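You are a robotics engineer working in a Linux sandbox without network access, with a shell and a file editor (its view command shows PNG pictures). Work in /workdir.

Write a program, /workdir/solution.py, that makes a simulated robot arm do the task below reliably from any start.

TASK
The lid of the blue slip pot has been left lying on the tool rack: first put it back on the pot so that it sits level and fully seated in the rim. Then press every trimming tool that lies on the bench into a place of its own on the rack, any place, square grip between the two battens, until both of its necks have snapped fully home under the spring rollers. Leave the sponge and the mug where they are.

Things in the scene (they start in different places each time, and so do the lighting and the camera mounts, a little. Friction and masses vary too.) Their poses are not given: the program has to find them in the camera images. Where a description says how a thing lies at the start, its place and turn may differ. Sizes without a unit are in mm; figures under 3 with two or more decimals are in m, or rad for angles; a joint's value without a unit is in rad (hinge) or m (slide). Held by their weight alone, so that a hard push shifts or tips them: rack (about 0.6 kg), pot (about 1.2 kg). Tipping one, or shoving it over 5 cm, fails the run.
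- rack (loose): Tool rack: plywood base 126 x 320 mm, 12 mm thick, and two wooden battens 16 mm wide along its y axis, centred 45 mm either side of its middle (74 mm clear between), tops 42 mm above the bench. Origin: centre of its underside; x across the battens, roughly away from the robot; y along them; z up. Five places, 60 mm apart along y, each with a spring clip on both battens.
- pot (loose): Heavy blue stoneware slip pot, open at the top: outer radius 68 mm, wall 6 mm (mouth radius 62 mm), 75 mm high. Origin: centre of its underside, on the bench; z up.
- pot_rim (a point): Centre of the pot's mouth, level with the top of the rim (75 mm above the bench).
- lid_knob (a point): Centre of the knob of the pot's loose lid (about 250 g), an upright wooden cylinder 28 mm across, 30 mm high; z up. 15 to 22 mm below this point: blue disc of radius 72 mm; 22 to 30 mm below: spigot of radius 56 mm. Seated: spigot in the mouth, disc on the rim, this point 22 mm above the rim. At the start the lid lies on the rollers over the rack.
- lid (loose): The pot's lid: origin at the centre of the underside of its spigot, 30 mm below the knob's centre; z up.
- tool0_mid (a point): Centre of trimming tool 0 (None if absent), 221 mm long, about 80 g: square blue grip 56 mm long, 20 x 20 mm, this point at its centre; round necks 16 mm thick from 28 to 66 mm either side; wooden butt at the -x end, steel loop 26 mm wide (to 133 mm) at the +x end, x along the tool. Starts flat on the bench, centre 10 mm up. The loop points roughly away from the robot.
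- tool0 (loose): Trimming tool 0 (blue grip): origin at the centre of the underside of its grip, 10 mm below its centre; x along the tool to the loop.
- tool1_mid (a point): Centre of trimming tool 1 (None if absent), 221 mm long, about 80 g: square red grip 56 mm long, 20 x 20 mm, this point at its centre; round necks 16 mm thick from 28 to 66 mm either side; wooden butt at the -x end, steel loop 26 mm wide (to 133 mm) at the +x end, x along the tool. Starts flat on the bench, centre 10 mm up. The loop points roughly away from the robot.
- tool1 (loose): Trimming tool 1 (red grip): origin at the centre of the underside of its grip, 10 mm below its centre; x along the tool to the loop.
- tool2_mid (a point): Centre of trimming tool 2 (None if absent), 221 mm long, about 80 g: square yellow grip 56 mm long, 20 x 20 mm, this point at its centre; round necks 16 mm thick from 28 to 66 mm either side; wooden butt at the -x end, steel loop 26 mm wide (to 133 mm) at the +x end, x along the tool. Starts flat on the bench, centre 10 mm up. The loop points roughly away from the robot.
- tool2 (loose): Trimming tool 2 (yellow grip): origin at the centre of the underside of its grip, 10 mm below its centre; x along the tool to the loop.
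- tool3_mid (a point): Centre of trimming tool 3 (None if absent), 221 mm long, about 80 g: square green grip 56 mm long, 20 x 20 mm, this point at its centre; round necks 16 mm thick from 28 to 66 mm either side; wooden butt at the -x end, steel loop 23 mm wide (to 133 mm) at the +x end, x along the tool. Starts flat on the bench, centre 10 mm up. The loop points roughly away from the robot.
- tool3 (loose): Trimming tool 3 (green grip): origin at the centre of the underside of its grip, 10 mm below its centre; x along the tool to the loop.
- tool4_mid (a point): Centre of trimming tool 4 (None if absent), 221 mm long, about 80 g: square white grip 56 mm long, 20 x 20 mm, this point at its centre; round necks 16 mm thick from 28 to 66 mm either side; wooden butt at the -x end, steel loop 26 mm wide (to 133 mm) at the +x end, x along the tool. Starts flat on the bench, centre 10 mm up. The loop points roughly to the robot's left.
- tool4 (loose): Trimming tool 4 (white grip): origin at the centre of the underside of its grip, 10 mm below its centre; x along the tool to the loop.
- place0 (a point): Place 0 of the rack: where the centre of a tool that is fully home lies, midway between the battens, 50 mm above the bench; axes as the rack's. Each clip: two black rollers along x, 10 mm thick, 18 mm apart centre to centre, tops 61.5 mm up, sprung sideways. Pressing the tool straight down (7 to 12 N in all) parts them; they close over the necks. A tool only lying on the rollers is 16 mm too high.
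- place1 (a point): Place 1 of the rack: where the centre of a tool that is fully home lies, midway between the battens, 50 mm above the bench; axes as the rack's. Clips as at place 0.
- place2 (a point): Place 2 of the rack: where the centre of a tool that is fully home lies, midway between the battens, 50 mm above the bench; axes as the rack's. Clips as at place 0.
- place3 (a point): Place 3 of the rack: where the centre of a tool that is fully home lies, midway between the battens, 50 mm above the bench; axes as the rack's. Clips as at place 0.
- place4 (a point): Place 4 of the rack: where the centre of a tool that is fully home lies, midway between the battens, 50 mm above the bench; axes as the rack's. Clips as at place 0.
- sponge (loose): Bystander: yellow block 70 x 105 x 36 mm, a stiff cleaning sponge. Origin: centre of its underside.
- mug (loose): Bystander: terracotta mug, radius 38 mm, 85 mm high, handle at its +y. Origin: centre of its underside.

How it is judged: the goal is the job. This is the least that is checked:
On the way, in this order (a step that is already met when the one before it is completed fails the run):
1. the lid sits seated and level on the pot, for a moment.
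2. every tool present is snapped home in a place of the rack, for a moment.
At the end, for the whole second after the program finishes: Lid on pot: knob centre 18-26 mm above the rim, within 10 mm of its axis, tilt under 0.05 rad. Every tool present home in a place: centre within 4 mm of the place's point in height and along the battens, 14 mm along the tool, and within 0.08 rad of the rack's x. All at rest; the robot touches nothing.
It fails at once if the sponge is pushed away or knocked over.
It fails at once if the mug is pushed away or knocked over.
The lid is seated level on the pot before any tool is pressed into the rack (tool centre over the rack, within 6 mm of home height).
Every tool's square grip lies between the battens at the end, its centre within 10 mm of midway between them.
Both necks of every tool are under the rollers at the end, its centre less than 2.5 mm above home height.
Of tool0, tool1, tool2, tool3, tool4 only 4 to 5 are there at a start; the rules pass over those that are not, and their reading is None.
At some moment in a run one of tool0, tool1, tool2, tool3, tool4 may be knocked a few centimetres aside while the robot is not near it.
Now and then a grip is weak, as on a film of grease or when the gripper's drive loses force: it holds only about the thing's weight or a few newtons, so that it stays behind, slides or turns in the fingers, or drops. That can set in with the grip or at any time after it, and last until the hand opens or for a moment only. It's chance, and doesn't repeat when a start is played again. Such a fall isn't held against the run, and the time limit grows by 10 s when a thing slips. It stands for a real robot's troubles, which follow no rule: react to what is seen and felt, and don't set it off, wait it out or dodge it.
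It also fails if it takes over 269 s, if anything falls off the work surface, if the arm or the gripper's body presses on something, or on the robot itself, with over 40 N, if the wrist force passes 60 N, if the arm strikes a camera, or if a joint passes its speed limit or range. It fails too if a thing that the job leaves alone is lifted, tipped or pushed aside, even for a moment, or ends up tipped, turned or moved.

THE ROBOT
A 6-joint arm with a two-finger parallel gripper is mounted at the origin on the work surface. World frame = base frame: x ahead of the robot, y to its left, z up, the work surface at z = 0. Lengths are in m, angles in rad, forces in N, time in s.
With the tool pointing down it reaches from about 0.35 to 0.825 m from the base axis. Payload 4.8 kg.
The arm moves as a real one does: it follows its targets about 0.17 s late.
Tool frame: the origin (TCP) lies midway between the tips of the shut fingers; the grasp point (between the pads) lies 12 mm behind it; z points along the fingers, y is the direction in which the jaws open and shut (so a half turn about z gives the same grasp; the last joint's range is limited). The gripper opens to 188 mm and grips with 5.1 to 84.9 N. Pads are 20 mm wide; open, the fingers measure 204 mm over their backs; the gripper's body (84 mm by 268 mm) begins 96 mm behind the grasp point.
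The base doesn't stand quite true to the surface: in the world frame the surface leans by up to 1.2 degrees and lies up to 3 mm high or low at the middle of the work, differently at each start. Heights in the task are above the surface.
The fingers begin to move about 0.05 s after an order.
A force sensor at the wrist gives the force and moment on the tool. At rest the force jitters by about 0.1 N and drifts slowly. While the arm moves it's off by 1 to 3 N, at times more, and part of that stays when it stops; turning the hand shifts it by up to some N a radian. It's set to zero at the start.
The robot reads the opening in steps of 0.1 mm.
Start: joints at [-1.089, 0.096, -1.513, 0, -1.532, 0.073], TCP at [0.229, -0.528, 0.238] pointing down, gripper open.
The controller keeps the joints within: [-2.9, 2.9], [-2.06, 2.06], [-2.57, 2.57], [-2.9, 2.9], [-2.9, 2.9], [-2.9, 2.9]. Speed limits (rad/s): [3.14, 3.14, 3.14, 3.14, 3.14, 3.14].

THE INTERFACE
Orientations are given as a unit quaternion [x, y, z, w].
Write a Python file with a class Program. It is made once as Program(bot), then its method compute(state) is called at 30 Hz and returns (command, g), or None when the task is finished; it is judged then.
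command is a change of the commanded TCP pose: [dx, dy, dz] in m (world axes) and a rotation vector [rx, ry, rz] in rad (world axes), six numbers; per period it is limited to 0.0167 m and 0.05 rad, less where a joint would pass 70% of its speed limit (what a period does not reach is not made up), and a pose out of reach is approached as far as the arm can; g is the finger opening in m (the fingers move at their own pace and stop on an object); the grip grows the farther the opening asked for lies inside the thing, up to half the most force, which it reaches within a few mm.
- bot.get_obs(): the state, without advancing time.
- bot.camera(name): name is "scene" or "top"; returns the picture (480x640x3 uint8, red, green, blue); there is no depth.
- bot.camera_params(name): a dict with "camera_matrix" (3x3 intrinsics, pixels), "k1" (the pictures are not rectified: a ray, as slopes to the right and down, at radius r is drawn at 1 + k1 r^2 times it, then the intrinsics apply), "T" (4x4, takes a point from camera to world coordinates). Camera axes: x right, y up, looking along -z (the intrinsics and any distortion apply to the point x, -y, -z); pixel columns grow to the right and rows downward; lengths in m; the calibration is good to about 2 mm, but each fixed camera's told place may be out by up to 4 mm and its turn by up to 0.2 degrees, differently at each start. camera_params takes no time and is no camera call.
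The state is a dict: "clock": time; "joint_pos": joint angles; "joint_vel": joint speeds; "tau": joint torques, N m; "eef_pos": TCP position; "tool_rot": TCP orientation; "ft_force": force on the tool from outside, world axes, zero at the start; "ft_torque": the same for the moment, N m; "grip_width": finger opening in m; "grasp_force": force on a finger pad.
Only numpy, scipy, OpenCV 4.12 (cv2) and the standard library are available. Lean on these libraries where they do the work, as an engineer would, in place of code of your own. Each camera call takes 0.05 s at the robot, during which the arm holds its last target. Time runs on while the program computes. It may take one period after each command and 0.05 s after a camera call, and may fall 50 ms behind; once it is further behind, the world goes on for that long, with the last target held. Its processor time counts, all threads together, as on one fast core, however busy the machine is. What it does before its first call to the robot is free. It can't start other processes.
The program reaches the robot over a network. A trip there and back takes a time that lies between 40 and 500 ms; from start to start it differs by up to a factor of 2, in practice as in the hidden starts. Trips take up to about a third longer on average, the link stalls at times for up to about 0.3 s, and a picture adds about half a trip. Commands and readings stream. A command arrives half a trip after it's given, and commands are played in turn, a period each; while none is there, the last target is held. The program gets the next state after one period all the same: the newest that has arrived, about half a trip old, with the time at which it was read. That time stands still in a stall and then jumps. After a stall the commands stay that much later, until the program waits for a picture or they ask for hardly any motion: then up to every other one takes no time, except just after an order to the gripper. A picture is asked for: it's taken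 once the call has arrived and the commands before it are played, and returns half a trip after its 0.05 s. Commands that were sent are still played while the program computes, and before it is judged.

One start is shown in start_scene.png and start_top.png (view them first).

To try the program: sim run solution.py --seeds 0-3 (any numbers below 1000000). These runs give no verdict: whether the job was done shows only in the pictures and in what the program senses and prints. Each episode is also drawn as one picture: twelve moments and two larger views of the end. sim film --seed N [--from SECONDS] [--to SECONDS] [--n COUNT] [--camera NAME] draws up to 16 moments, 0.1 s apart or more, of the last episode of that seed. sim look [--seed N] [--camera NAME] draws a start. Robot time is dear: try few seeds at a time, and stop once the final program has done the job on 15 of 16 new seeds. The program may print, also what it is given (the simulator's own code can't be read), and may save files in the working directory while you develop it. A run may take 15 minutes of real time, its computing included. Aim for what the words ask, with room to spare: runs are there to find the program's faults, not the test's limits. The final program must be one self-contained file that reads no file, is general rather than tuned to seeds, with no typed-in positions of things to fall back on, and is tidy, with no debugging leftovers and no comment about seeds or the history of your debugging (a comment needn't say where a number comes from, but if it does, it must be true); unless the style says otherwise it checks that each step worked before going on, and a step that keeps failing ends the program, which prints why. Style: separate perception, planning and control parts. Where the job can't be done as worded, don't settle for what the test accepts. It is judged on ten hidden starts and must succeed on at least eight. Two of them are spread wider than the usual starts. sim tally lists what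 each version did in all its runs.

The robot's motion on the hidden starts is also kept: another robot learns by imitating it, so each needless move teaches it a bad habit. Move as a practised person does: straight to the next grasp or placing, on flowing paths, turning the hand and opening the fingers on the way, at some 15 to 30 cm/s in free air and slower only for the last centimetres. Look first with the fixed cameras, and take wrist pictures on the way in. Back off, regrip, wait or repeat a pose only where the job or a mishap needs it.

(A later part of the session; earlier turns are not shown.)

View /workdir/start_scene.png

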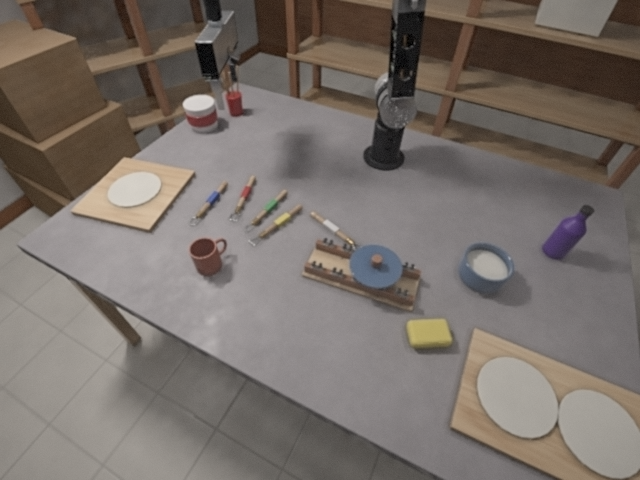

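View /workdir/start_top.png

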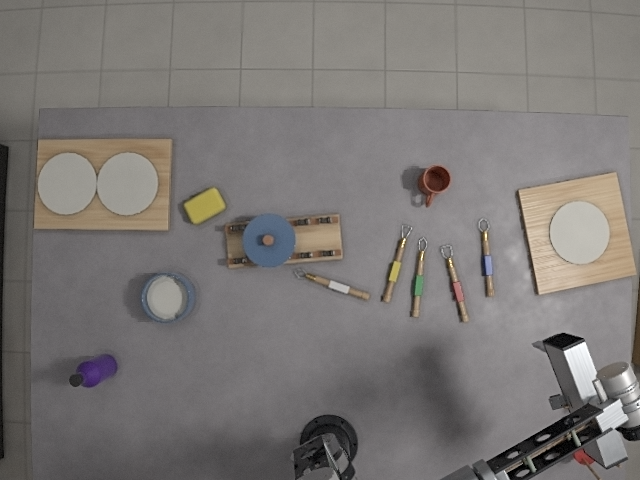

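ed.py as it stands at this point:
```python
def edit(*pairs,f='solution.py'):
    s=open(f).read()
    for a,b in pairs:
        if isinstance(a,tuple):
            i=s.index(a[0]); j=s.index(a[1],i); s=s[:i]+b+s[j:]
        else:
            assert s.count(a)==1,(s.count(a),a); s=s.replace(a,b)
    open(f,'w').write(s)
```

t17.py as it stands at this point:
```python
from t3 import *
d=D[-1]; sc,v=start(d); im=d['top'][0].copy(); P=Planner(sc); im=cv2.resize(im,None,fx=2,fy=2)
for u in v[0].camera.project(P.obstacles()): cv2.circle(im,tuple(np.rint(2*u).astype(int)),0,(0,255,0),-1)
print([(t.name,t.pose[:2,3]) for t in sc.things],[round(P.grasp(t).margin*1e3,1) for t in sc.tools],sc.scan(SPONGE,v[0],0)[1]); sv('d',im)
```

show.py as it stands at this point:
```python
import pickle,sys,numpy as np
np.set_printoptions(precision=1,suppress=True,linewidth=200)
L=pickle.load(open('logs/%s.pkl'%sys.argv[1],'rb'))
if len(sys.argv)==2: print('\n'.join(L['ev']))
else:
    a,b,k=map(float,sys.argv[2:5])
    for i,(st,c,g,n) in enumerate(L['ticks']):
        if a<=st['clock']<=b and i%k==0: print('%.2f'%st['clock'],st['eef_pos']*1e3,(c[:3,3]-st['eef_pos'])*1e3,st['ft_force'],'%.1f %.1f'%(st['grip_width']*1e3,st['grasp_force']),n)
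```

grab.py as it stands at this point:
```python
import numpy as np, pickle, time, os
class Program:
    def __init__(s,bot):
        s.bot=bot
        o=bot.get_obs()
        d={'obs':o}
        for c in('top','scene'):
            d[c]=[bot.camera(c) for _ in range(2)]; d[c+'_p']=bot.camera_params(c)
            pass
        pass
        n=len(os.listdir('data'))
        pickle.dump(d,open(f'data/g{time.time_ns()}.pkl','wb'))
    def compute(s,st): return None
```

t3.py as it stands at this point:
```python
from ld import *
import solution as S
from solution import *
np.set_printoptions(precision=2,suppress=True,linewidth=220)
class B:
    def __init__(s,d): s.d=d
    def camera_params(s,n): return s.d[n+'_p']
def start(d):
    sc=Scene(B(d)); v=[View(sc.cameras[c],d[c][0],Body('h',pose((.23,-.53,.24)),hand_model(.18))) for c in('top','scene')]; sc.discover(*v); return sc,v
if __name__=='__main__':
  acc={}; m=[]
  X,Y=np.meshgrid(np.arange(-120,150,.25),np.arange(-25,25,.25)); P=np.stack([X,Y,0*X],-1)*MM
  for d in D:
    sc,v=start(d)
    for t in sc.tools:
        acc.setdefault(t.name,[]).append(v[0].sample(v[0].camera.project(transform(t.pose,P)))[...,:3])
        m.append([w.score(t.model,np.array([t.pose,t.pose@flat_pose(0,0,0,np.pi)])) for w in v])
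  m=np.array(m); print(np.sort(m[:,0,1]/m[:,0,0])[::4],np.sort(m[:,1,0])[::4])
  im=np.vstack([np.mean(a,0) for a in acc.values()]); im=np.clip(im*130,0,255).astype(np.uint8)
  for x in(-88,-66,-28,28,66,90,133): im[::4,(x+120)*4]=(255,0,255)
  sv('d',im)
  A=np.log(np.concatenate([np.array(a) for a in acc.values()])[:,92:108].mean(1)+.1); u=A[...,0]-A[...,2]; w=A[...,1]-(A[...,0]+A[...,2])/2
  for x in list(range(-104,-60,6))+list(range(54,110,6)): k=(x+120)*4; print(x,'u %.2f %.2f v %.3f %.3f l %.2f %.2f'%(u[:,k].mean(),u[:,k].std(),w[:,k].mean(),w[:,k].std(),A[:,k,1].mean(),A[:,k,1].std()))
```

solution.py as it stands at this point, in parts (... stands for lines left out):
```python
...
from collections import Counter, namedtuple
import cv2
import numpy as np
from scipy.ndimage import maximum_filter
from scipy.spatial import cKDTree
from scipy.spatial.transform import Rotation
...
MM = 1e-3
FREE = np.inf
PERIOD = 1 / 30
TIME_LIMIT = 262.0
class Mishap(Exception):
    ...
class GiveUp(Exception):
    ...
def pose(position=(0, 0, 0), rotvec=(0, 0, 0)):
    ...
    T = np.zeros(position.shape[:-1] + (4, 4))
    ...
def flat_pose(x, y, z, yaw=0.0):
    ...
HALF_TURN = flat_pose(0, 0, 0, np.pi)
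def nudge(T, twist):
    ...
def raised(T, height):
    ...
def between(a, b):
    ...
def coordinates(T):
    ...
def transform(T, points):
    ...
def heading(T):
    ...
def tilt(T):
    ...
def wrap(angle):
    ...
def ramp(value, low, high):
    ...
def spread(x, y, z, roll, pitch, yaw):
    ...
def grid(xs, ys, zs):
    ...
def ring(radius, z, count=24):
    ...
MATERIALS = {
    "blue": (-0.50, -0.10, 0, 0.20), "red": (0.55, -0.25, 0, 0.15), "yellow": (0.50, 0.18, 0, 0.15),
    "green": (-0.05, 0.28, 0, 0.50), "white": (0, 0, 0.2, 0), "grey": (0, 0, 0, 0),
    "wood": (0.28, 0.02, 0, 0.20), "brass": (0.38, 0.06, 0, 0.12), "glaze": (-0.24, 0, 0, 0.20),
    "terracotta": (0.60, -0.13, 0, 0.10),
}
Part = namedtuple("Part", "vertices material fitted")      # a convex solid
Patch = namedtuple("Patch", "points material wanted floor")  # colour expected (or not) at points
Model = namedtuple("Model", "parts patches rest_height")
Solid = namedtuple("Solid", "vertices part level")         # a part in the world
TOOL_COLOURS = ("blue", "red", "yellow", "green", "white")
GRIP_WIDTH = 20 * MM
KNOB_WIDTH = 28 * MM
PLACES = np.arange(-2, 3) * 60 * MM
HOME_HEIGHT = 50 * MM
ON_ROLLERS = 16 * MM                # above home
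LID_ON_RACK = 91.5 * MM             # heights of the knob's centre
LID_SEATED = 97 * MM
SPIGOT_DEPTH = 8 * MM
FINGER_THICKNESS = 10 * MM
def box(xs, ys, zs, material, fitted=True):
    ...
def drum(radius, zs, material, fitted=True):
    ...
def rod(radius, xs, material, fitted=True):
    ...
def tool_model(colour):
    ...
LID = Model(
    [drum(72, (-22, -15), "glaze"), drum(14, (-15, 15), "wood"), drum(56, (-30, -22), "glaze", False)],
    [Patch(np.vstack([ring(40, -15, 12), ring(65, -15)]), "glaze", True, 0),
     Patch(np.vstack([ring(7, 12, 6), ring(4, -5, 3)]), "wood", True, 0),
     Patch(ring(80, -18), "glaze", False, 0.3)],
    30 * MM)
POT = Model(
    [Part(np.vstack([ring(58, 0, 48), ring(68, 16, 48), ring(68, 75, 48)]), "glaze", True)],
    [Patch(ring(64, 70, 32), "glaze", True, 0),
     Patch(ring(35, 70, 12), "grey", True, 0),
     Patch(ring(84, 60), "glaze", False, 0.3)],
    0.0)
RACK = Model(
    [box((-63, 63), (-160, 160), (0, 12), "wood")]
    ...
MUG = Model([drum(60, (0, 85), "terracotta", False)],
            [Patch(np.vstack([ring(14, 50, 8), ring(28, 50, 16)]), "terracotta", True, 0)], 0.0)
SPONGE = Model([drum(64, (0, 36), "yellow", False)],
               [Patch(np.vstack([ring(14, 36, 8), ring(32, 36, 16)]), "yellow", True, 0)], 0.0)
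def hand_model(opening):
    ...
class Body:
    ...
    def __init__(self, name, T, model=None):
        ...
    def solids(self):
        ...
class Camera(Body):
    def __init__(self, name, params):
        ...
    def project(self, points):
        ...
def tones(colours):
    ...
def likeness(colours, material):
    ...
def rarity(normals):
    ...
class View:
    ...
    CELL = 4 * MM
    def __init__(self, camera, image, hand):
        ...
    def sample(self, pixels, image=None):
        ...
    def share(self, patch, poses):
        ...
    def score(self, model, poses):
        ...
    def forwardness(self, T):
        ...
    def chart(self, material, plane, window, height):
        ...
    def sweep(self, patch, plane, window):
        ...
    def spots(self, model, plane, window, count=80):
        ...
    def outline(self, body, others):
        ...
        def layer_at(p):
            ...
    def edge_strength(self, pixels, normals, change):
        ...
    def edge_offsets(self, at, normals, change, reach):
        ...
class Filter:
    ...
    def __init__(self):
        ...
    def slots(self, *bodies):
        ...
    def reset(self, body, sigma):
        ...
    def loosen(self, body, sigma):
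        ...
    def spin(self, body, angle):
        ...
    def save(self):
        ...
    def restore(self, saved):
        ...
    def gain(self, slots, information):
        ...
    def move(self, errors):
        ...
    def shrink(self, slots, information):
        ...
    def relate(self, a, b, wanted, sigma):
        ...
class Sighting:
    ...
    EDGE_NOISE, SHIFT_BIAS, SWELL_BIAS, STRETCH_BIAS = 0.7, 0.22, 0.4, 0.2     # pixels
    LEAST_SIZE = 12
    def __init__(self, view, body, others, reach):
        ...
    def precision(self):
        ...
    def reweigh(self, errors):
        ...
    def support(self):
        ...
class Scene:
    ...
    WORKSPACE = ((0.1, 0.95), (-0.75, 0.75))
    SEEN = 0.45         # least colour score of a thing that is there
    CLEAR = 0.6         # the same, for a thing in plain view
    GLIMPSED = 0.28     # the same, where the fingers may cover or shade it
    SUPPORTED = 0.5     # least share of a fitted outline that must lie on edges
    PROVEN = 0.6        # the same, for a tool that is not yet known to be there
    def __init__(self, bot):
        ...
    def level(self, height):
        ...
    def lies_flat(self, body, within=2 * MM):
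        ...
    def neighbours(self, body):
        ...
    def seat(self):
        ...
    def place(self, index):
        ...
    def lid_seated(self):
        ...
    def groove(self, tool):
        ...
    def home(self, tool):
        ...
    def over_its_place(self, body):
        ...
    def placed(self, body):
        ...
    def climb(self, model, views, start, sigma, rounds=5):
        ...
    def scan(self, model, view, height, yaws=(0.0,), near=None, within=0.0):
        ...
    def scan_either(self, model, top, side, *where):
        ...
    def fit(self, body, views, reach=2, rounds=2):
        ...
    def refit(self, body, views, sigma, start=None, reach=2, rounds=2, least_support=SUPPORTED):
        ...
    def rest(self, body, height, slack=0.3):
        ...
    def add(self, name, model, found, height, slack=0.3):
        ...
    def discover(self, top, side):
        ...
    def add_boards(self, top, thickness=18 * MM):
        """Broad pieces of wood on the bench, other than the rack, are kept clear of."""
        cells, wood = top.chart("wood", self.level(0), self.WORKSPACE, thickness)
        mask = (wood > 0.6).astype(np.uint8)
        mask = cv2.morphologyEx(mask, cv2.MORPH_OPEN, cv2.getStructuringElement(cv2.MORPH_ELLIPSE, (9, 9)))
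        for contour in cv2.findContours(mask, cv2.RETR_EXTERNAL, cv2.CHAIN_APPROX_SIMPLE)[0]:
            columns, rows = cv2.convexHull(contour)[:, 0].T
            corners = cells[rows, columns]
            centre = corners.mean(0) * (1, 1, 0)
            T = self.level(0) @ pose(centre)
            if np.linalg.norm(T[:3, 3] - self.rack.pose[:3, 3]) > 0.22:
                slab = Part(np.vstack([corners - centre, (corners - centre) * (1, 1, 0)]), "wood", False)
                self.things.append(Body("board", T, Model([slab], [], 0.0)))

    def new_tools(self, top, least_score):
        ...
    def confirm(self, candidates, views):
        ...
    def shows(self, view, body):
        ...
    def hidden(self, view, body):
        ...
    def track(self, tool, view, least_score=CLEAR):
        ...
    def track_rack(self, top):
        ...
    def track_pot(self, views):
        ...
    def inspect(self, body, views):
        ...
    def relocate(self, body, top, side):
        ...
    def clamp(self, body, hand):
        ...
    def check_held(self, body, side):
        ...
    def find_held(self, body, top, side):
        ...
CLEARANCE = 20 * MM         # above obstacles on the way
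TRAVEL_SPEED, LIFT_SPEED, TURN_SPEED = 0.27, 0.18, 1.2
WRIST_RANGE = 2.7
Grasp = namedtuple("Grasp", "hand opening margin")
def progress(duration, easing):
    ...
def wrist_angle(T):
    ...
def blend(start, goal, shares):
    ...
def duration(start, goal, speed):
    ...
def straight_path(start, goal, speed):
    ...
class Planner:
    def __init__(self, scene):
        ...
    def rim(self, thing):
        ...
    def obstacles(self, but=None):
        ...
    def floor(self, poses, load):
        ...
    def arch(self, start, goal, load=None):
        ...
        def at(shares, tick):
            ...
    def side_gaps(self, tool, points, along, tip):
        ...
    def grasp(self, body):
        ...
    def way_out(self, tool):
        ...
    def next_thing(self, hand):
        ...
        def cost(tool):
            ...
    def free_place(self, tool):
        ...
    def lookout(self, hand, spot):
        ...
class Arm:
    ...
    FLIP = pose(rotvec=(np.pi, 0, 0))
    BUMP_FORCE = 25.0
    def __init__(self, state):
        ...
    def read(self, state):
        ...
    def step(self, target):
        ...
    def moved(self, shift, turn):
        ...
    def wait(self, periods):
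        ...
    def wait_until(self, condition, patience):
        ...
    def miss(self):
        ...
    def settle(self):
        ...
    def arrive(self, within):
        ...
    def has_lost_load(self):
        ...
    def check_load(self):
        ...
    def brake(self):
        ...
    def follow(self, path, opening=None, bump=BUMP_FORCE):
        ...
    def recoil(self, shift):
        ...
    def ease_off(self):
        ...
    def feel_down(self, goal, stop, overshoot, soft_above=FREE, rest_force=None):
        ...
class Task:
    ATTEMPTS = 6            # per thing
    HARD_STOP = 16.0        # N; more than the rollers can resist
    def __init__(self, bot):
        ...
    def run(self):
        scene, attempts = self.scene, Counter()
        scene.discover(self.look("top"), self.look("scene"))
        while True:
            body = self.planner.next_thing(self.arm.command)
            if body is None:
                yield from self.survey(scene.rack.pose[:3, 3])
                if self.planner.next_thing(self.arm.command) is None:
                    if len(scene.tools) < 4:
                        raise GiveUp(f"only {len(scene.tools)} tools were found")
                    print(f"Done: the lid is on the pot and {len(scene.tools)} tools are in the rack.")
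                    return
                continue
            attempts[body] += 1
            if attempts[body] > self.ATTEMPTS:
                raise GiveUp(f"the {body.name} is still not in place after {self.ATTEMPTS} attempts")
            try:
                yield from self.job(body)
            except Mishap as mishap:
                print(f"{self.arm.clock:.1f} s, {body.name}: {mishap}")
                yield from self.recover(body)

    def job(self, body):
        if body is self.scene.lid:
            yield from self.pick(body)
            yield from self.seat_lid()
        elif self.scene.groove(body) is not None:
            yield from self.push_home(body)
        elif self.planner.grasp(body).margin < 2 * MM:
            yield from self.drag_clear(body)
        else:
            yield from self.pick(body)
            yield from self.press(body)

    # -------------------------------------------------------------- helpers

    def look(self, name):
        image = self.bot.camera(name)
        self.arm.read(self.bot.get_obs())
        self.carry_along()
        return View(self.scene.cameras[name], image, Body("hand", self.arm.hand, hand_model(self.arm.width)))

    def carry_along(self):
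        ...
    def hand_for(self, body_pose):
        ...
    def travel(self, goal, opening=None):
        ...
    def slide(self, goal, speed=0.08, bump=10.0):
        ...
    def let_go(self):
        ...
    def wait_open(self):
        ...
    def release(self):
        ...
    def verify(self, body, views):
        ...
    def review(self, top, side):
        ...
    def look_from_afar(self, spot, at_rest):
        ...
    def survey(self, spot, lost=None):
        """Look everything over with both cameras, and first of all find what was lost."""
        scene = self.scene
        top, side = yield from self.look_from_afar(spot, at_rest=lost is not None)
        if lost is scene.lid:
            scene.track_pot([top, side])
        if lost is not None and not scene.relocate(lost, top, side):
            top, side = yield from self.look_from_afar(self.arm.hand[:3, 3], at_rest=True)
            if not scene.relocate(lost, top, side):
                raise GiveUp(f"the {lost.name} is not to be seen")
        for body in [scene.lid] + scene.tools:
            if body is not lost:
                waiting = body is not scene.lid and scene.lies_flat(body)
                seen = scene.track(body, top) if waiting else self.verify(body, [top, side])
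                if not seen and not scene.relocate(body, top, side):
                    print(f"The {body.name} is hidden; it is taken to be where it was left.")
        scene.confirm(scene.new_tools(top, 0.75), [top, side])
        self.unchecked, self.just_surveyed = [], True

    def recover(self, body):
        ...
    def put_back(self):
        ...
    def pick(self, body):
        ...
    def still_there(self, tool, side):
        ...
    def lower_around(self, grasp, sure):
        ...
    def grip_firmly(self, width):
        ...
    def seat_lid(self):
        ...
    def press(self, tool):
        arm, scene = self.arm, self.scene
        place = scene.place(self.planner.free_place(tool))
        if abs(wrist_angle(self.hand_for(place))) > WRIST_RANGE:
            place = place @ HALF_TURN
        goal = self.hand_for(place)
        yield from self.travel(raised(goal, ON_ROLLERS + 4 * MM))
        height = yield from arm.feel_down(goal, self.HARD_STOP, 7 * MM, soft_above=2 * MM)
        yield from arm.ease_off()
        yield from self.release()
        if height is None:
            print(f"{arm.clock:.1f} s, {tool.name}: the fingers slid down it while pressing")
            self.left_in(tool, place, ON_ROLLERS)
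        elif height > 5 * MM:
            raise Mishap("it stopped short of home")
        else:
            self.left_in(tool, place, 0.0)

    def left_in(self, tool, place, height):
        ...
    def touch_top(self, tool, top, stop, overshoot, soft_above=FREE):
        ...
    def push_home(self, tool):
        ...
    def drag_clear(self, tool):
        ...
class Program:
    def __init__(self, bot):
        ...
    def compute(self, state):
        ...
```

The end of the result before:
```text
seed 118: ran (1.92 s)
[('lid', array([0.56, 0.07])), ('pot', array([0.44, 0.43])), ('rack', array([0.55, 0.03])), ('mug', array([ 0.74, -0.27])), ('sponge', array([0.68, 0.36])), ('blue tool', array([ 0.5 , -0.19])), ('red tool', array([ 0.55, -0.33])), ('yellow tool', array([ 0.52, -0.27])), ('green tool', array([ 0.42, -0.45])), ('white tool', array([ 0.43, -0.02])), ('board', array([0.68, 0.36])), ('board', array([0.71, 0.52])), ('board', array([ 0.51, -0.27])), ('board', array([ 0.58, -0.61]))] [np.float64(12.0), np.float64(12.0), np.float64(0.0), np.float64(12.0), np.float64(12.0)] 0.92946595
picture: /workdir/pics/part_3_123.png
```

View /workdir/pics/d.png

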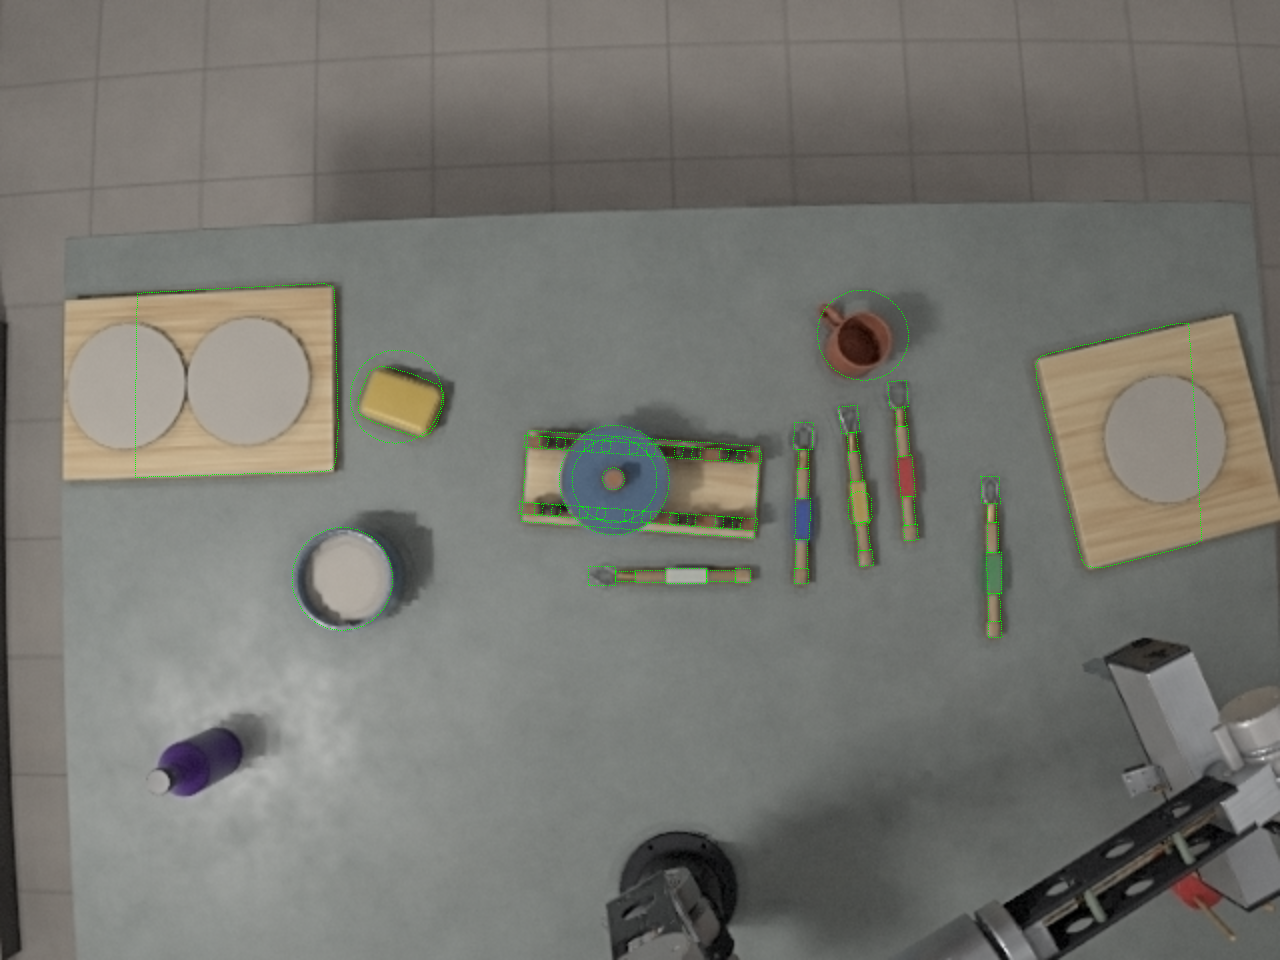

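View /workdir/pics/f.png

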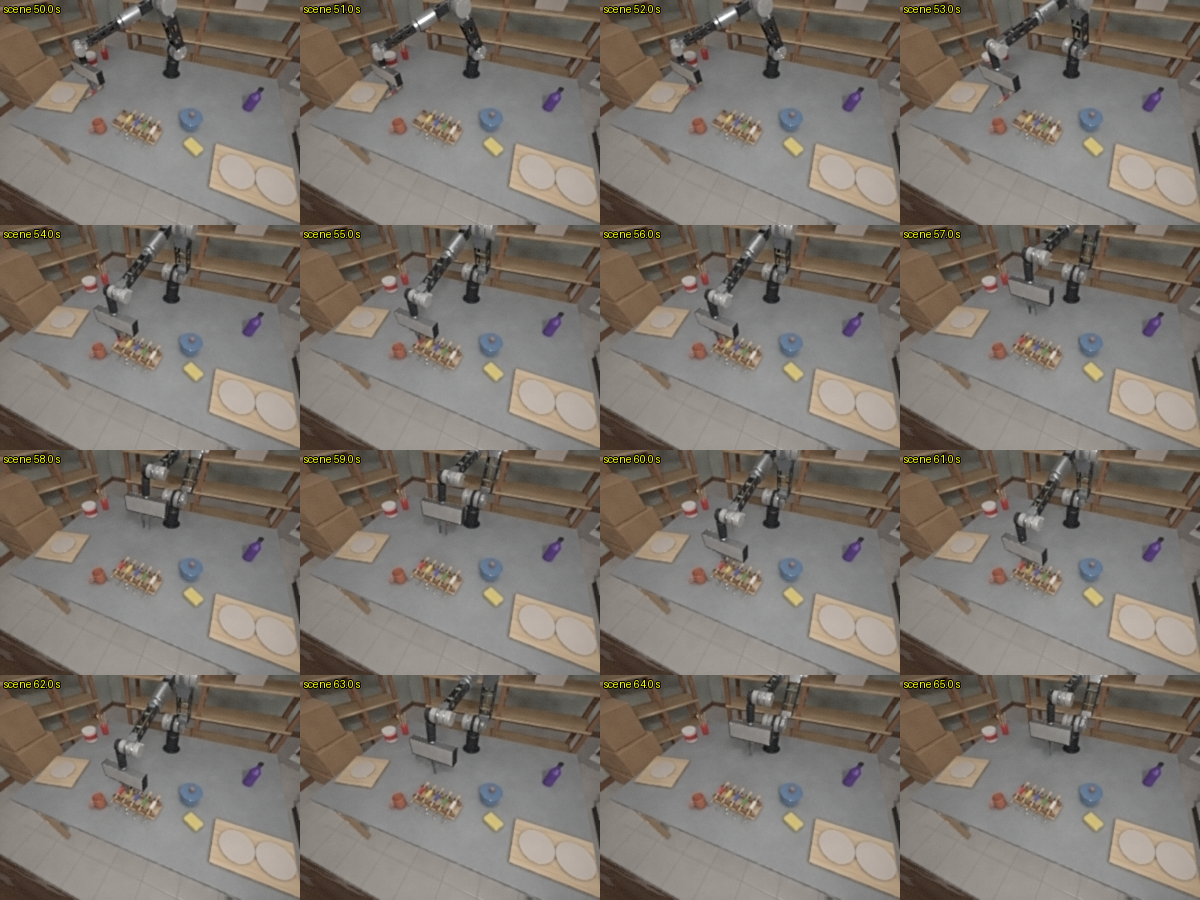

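```bash
cd /workdir && cat > e13.py <<'EOF'
from ed import edit
edit(
('"""Broad pieces of wood on the bench, other than the rack, are kept clear of."""','"""Broad patches of wood on the bench that are none of the known things are kept clear of."""'),
("""        for contour in cv2.findContours(mask, cv2.RETR_EXTERNAL, cv2.CHAIN_APPROX_SIMPLE)[0]:
""","""        known = np.vstack([transform(tool.pose, grid((-60, -30, 0, 30, 60), 0, 0)) for tool in self.tools]
                          + [thing.pose[:3, 3] for thing in self.things])[:, :2]
        for contour in cv2.findContours(mask, cv2.RETR_EXTERNAL, cv2.CHAIN_APPROX_SIMPLE)[0]:
"""),
("""            if np.linalg.norm(T[:3, 3] - self.rack.pose[:3, 3]) > 0.22:
""","""            hull = corners[:, :2].astype(np.float32)
            taken = any(cv2.pointPolygonTest(hull, tuple(point), True) > -8 * MM for point in known)
            if not taken and np.linalg.norm(T[:3, 3] - self.rack.pose[:3, 3]) > 0.22:
"""),
("""        elif self.scene.groove(body) is not None:
""","""        elif self.scene.groove(body) is not None:
            self.note(body, "it lies too high, pushing it home")
"""),
("""        elif self.planner.grasp(body).margin < 2 * MM:
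""","""        elif self.planner.grasp(body).margin < 2 * MM:
            self.note(body, "no room for the fingers, drawing it clear")
"""),
("""print(f"{self.arm.clock:.1f} s, {body.name}: {mishap}")""","self.note(body, mishap)"),
("""print(f"{arm.clock:.1f} s, {tool.name}: the fingers slid down it while pressing")""","""self.note(tool, "the fingers slid down it while pressing")"""),
("""print(f"The {body.name} is hidden; it is taken to be where it was left.")""","""self.note(body, "hidden, so taken to be where it was left")"""),
("""    def look(self, name):
""","""    def note(self, body, remark):
        print(f"{self.arm.clock:.1f} s, {body.name}: {remark}")

    def look(self, name):
"""),
)
EOF
python3 e13.py; python3 t17.py; python3 mkdev.py; sim run dev.py --seeds 123 | tee out.txt | grep -v drawn; python3 show.py $(grep -o 'log [0-9]*' out.txt | cut -c5-) | grep -E "inspect|feel"; sim run grab.py --seeds 200-229 | tail -1
```

```text
[('lid', array([0.56, 0.07])), ('pot', array([0.44, 0.43])), ('rack', array([0.55, 0.03])), ('mug', array([ 0.74, -0.27])), ('sponge', array([0.68, 0.36])), ('blue tool', array([ 0.5 , -0.19])), ('red tool', array([ 0.55, -0.33])), ('yellow tool', array([ 0.52, -0.27])), ('green tool', array([ 0.42, -0.45])), ('white tool', array([ 0.43, -0.02])), ('board', array([0.71, 0.52])), ('board', array([ 0.58, -0.61]))] [np.float64(12.0), np.float64(12.0), np.float64(12.0), np.float64(12.0), np.float64(12.0)] 0.92946595
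seed 123: ran (54.08 s, 1.61 s of it while the program computed)
  peaks (forces smoothed over 0.04 s; joint_speed as a share of its limit): {'wrist_N': 20.86, 'joint_speed': 0.45}
  printed:
    Done: the lid is on the pot and 5 tools are in the rack.
    log 41392
1 run
9.80 feel -> 1.4 F [-0.1  0.7  1. ] off [ 0.8 -0.6  1.4 -0.1 -0.9 -0.5]
14.03 inspect lid ['top', 'scene'] -> True [ 0.2 -0.7  0.1 11.1 18.3  0. ] (39 ms)
18.67 feel -> -0.6 F [-3.3  2.7 14.3] off [-0.4 -0.5 -0.6 -0.7  2.2 -0.5]
22.27 inspect white tool ['top', 'scene'] -> True [ -0.2  -0.4   0.5  -0.7 -21.3  -2.1] (55 ms)
26.64 feel -> 0.1 F [-3.9  1.9 15.1] off [ 0.1 -0.5  0.1 -0.   1.1 -0.8]
30.44 inspect green tool ['top', 'scene'] -> True [ 0.5 -0.7  0.5 -0.6 -8.8 -4.9] (55 ms)
34.16 feel -> 0.2 F [-2.1  3.  11.5] off [-0.3 -0.   0.2 -0.   2.2 -0.1]
37.92 inspect blue tool ['top', 'scene'] -> True [ -0.1  -1.    0.9   0.5 -28.6  -5.1] (39 ms)
41.82 feel -> 0.2 F [-2.8  2.3 13.4] off [-0.3  0.1  0.2 -0.1  2.2  0.2]
45.69 inspect yellow tool ['top', 'scene'] -> True [ -0.8  -0.7   1.4   0.1 -11.   -0.9] (43 ms)
50.12 feel -> 0.1 F [-3.4  4.4 16.5] off [ 0.1 -0.2  0.1  0.   1.1 -0.2]
52.62 inspect lid ['top', 'scene'] -> True [ 0.  -0.7 -0.3  2.7 16.8  0.1] (35 ms)
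52.62 inspect blue tool ['top', 'scene'] -> True [ -0.3  -0.8   0.9   0.5 -18.   -4.4] (52 ms)
52.62 inspect red tool ['top', 'scene'] -> True [-0.5 -0.9  0.8 -0.1 -7.6  4.6] (40 ms)
52.62 inspect yellow tool ['top', 'scene'] -> True [ -0.6  -0.5   1.7   0.1 -13.3  -0.6] (39 ms)
52.62 inspect green tool ['top', 'scene'] -> True [  0.7  -0.5   0.4  -0.6 -22.8  -4.2] (35 ms)
52.62 inspect white tool ['top', 'scene'] -> True [  0.2  -0.4   0.6  -0.6 -21.7   0.5] (40 ms)
30 run
```

```bash
cd /workdir && cat > t18.py <<'EOF'
from t3 import *
ims=[]
for i,d in enumerate(D):
    if i<14: continue
    sc=Scene(B(d)); v=[View(sc.cameras[c],d[c][0],Body('h',pose((.23,-.53,.24)),hand_model(.18))) for c in('top','scene')]
    out=[]; add=sc.add; fit=sc.fit; fo=[]
    def a(name,model,found,*r,**kw):
        out.append('%s%.2f'%(name[0] if 'tool' in name else name[0].upper(),found[1])); return add(name,model,found,*r,**kw)
    def f(body,*a,**kw):
        r=fit(body,*a,**kw); fo.append('%.2f'%r); return r
    sc.add,sc.fit=a,f; sc.discover(*v); P=Planner(sc)
    print(i,len(sc.tools),*out,'|',*fo,'|',sum(t.name=='board' for t in sc.things),'min margin %.0f'%min(P.grasp(t).margin*1e3 for t in sc.tools),coordinates(sc.bench.pose)[2:5]*1e3)
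    im=d['top'][0].copy()
    for u in v[0].camera.project(P.obstacles()): cv2.circle(im,tuple(np.rint(u).astype(int)),0,(0,255,0),-1)
    im=im[130:370,90:600].copy(); cv2.putText(im,str(i),(5,20),0,.6,(255,255,0),2); ims.append(im)
ims+= [ims[0]*0]*2
sv('d',np.vstack([np.hstack(ims[i:i+4]) for i in range(0,32,4)]))
EOF
python3 t18.py
```

View /workdir/pics/d.png

```text
14 5 L0.85 P0.96 R0.79 M1.00 S1.00 b1.00 r1.00 y1.00 g1.00 w1.00 | 0.77 0.99 0.84 0.84 0.93 0.93 0.86 0.87 | 2 min margin 12 [ -1.49   8.07 -10.9 ]
15 5 L0.93 P0.94 R0.76 M1.00 S1.00 b1.00 r1.00 y0.97 g1.00 w1.00 | 0.77 0.99 0.77 0.93 0.91 0.93 0.95 0.91 | 2 min margin 8 [-1.62 -0.05  2.44]
16 5 L0.82 P0.99 R0.77 M1.00 S1.00 b0.97 r1.00 y1.00 g1.00 w1.00 | 0.77 0.93 0.79 0.85 0.92 0.88 0.86 0.92 | 2 min margin 12 [ -1.23 -10.83  -6.24]
17 5 L0.85 P0.86 R0.86 M1.00 S1.00 b0.96 r1.00 y1.00 g1.00 w1.00 | 0.77 0.99 0.72 0.81 0.89 0.83 0.87 0.88 | 2 min margin 12 [ -1.    -5.2  -15.75]
18 5 L1.00 P0.81 R0.66 M1.00 S1.00 b1.00 r1.00 y1.00 g1.00 w1.00 | 0.89 0.92 0.84 0.91 0.94 0.88 0.92 0.96 | 6 min margin 12 [-0.61  3.2  -7.03]
19 5 L0.95 P0.91 R0.79 M1.00 S1.00 b1.00 r1.00 y0.97 g0.97 w1.00 | 0.91 0.96 0.91 0.86 0.91 0.89 0.89 0.98 | 2 min margin 11 [-0.47 -1.91  8.49]
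20 5 L0.99 P0.92 R0.79 M1.00 S1.00 b1.00 r1.00 y0.97 g0.99 w1.00 | 0.87 0.96 0.77 0.93 0.96 0.91 0.91 0.95 | 2 min margin 12 [-0.63  5.47 -1.73]
21 4 L0.75 P0.91 R0.79 M1.00 S1.00 r1.00 y1.00 g0.99 w0.92 | 0.77 1.00 0.71 0.86 0.88 0.81 0.89 | 2 min margin 6 [ -1.62  -4.23 -15.74]
22 4 L0.76 P0.85 R0.87 M1.00 S1.00 b1.00 r1.00 g0.99 w1.00 | 0.83 0.96 0.77 0.90 0.81 0.89 0.93 | 2 min margin 12 [-0.28  7.68 -0.52]
23 5 L0.76 P0.99 R0.87 M1.00 S1.00 b1.00 r1.00 y0.98 g1.00 w1.00 | 0.76 0.99 0.76 0.86 0.90 0.89 0.86 0.90 | 2 min margin 12 [-1.08  1.87  0.65]
24 5 L0.93 P0.83 R0.84 M0.96 S1.00 b1.00 r1.00 y1.00 g1.00 w1.00 | 0.79 0.97 0.83 0.91 0.91 0.91 0.91 0.92 | 2 min margin 12 [-0.39 -1.96  9.11]
25 5 L0.80 P0.97 R0.79 M1.00 S1.00 b1.00 r1.00 y1.00 g1.00 w1.00 | 0.86 0.97 0.90 0.80 0.90 0.80 0.86 0.91 | 2 min margin 12 [-1.83 -3.73  1.02]
26 4 L0.91 P0.87 R0.79 M1.00 S1.00 b1.00 r1.00 g1.00 w1.00 | 0.77 0.97 0.88 0.94 0.90 0.93 0.87 | 2 min margin 12 [  0.15  -6.84 -17.67]
27 4 L0.70 P0.81 R0.87 M0.97 S1.00 b1.00 y1.00 g1.00 w1.00 | 0.82 0.97 0.87 0.89 0.90 0.83 0.91 | 2 min margin 12 [-1.37 -1.68 -8.06]
28 4 L1.00 P0.81 R0.85 M0.99 S0.98 b1.00 y0.99 g1.00 w1.00 | 0.78 0.98 0.90 0.92 0.95 0.93 0.97 | 2 min margin 12 [-1.57 -6.46 10.24]
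29 5 L0.93 P0.87 R0.81 M0.91 S1.00 b0.88 r1.00 y1.00 g0.98 w1.00 | 0.82 0.98 0.85 0.83 0.89 0.82 0.84 0.93 | 2 min margin 11 [-1.17 10.53 -9.98]
30 4 L0.78 P0.79 R0.87 M1.00 S0.96 b1.00 r0.99 g1.00 w1.00 | 0.79 0.99 0.67 0.93 0.94 0.90 0.89 | 2 min margin 12 [ 0.22 -7.36 -4.93]
31 5 L0.94 P0.96 R0.86 M0.90 S1.00 b0.96 r0.89 y0.99 g0.84 w1.00 | 0.82 0.99 0.83 0.88 0.93 0.85 0.84 0.97 | 2 min margin 9 [ -0.86 -10.57  -2.44]
32 5 L0.99 P0.83 R0.87 M1.00 S1.00 b1.00 r1.00 y1.00 g0.99 w1.00 | 0.86 0.97 0.75 0.90 0.93 0.91 0.94 0.97 | 2 min margin 9 [-0.08 -7.44  3.3 ]
33 5 L0.59 P0.80 R0.79 M1.00 S1.00 b1.00 r0.99 y1.00 g0.99 w1.00 | 0.69 0.94 0.79 0.85 0.81 0.81 0.93 0.88 | 2 min margin 9 [-1.52  4.24  2.29]
34 4 L1.00 P0.96 R0.77 M0.87 S1.00 b0.97 r0.88 y0.50 g0.97 w1.00 | 0.84 0.99 0.91 0.88 0.84 0.23 0.87 0.89 | 2 min margin 12 [ -1.1   10.58 -10.17]
35 4 L0.80 P0.71 R0.86 M1.00 S1.00 b1.00 r1.00 g1.00 w1.00 | 0.79 0.99 0.75 0.92 0.91 0.93 0.87 | 2 min margin 12 [-1.23 -7.52  2.27]
36 4 L0.95 P0.66 R0.86 M0.99 S1.00 b1.00 r1.00 y1.00 g1.00 w0.47 | 0.83 0.98 0.82 0.91 0.92 0.96 0.92 0.20 | 2 min margin 12 [-0.94 -4.94  0.13]
37 5 L0.83 P0.86 R0.79 M1.00 S1.00 b1.00 r1.00 y1.00 g1.00 w1.00 | 0.80 0.98 0.80 0.92 0.96 0.94 0.92 0.89 | 2 min margin 12 [ -0.76  -2.1  -15.68]
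38 5 L0.54 P0.80 R0.65 M0.98 S1.00 b0.98 r1.00 y1.00 g1.00 w1.00 | 0.70 0.18 0.86 0.91 0.91 0.84 0.86 0.85 | 2 min margin 9 [-1.37  2.61  3.65]
39 4 L0.85 P0.99 R0.79 M1.00 S1.00 b0.96 r0.98 g1.00 w1.00 | 0.81 0.96 0.92 0.87 0.89 0.94 0.98 | 2 min margin 12 [ -1.23 -13.67   3.73]
40 4 L0.65 P0.97 R0.77 M0.96 S1.00 b0.92 r0.99 g1.00 w1.00 | 0.79 0.98 0.95 0.87 0.87 0.93 0.98 | 2 min margin 12 [-0.63 -1.65 13.63]
41 4 L0.84 P0.88 R0.87 M0.89 S1.00 b1.00 r1.00 g0.98 w1.00 | 0.87 0.97 0.88 0.89 0.88 0.87 0.96 | 2 min margin 12 [-0.57 12.15  4.43]
42 4 L0.74 P0.78 R0.79 M1.00 S1.00 b0.99 y1.00 g1.00 w1.00 | 0.76 0.98 0.90 0.84 0.91 0.91 0.89 | 2 min margin 12 [-0.35  6.04 -4.68]
43 5 L0.97 P0.90 R0.80 M1.00 S1.00 b1.00 r1.00 y0.99 g1.00 w1.00 | 0.85 1.00 0.71 0.94 0.91 0.92 0.92 0.91 | 2 min margin 12 [-1.01  4.16  6.86]
```

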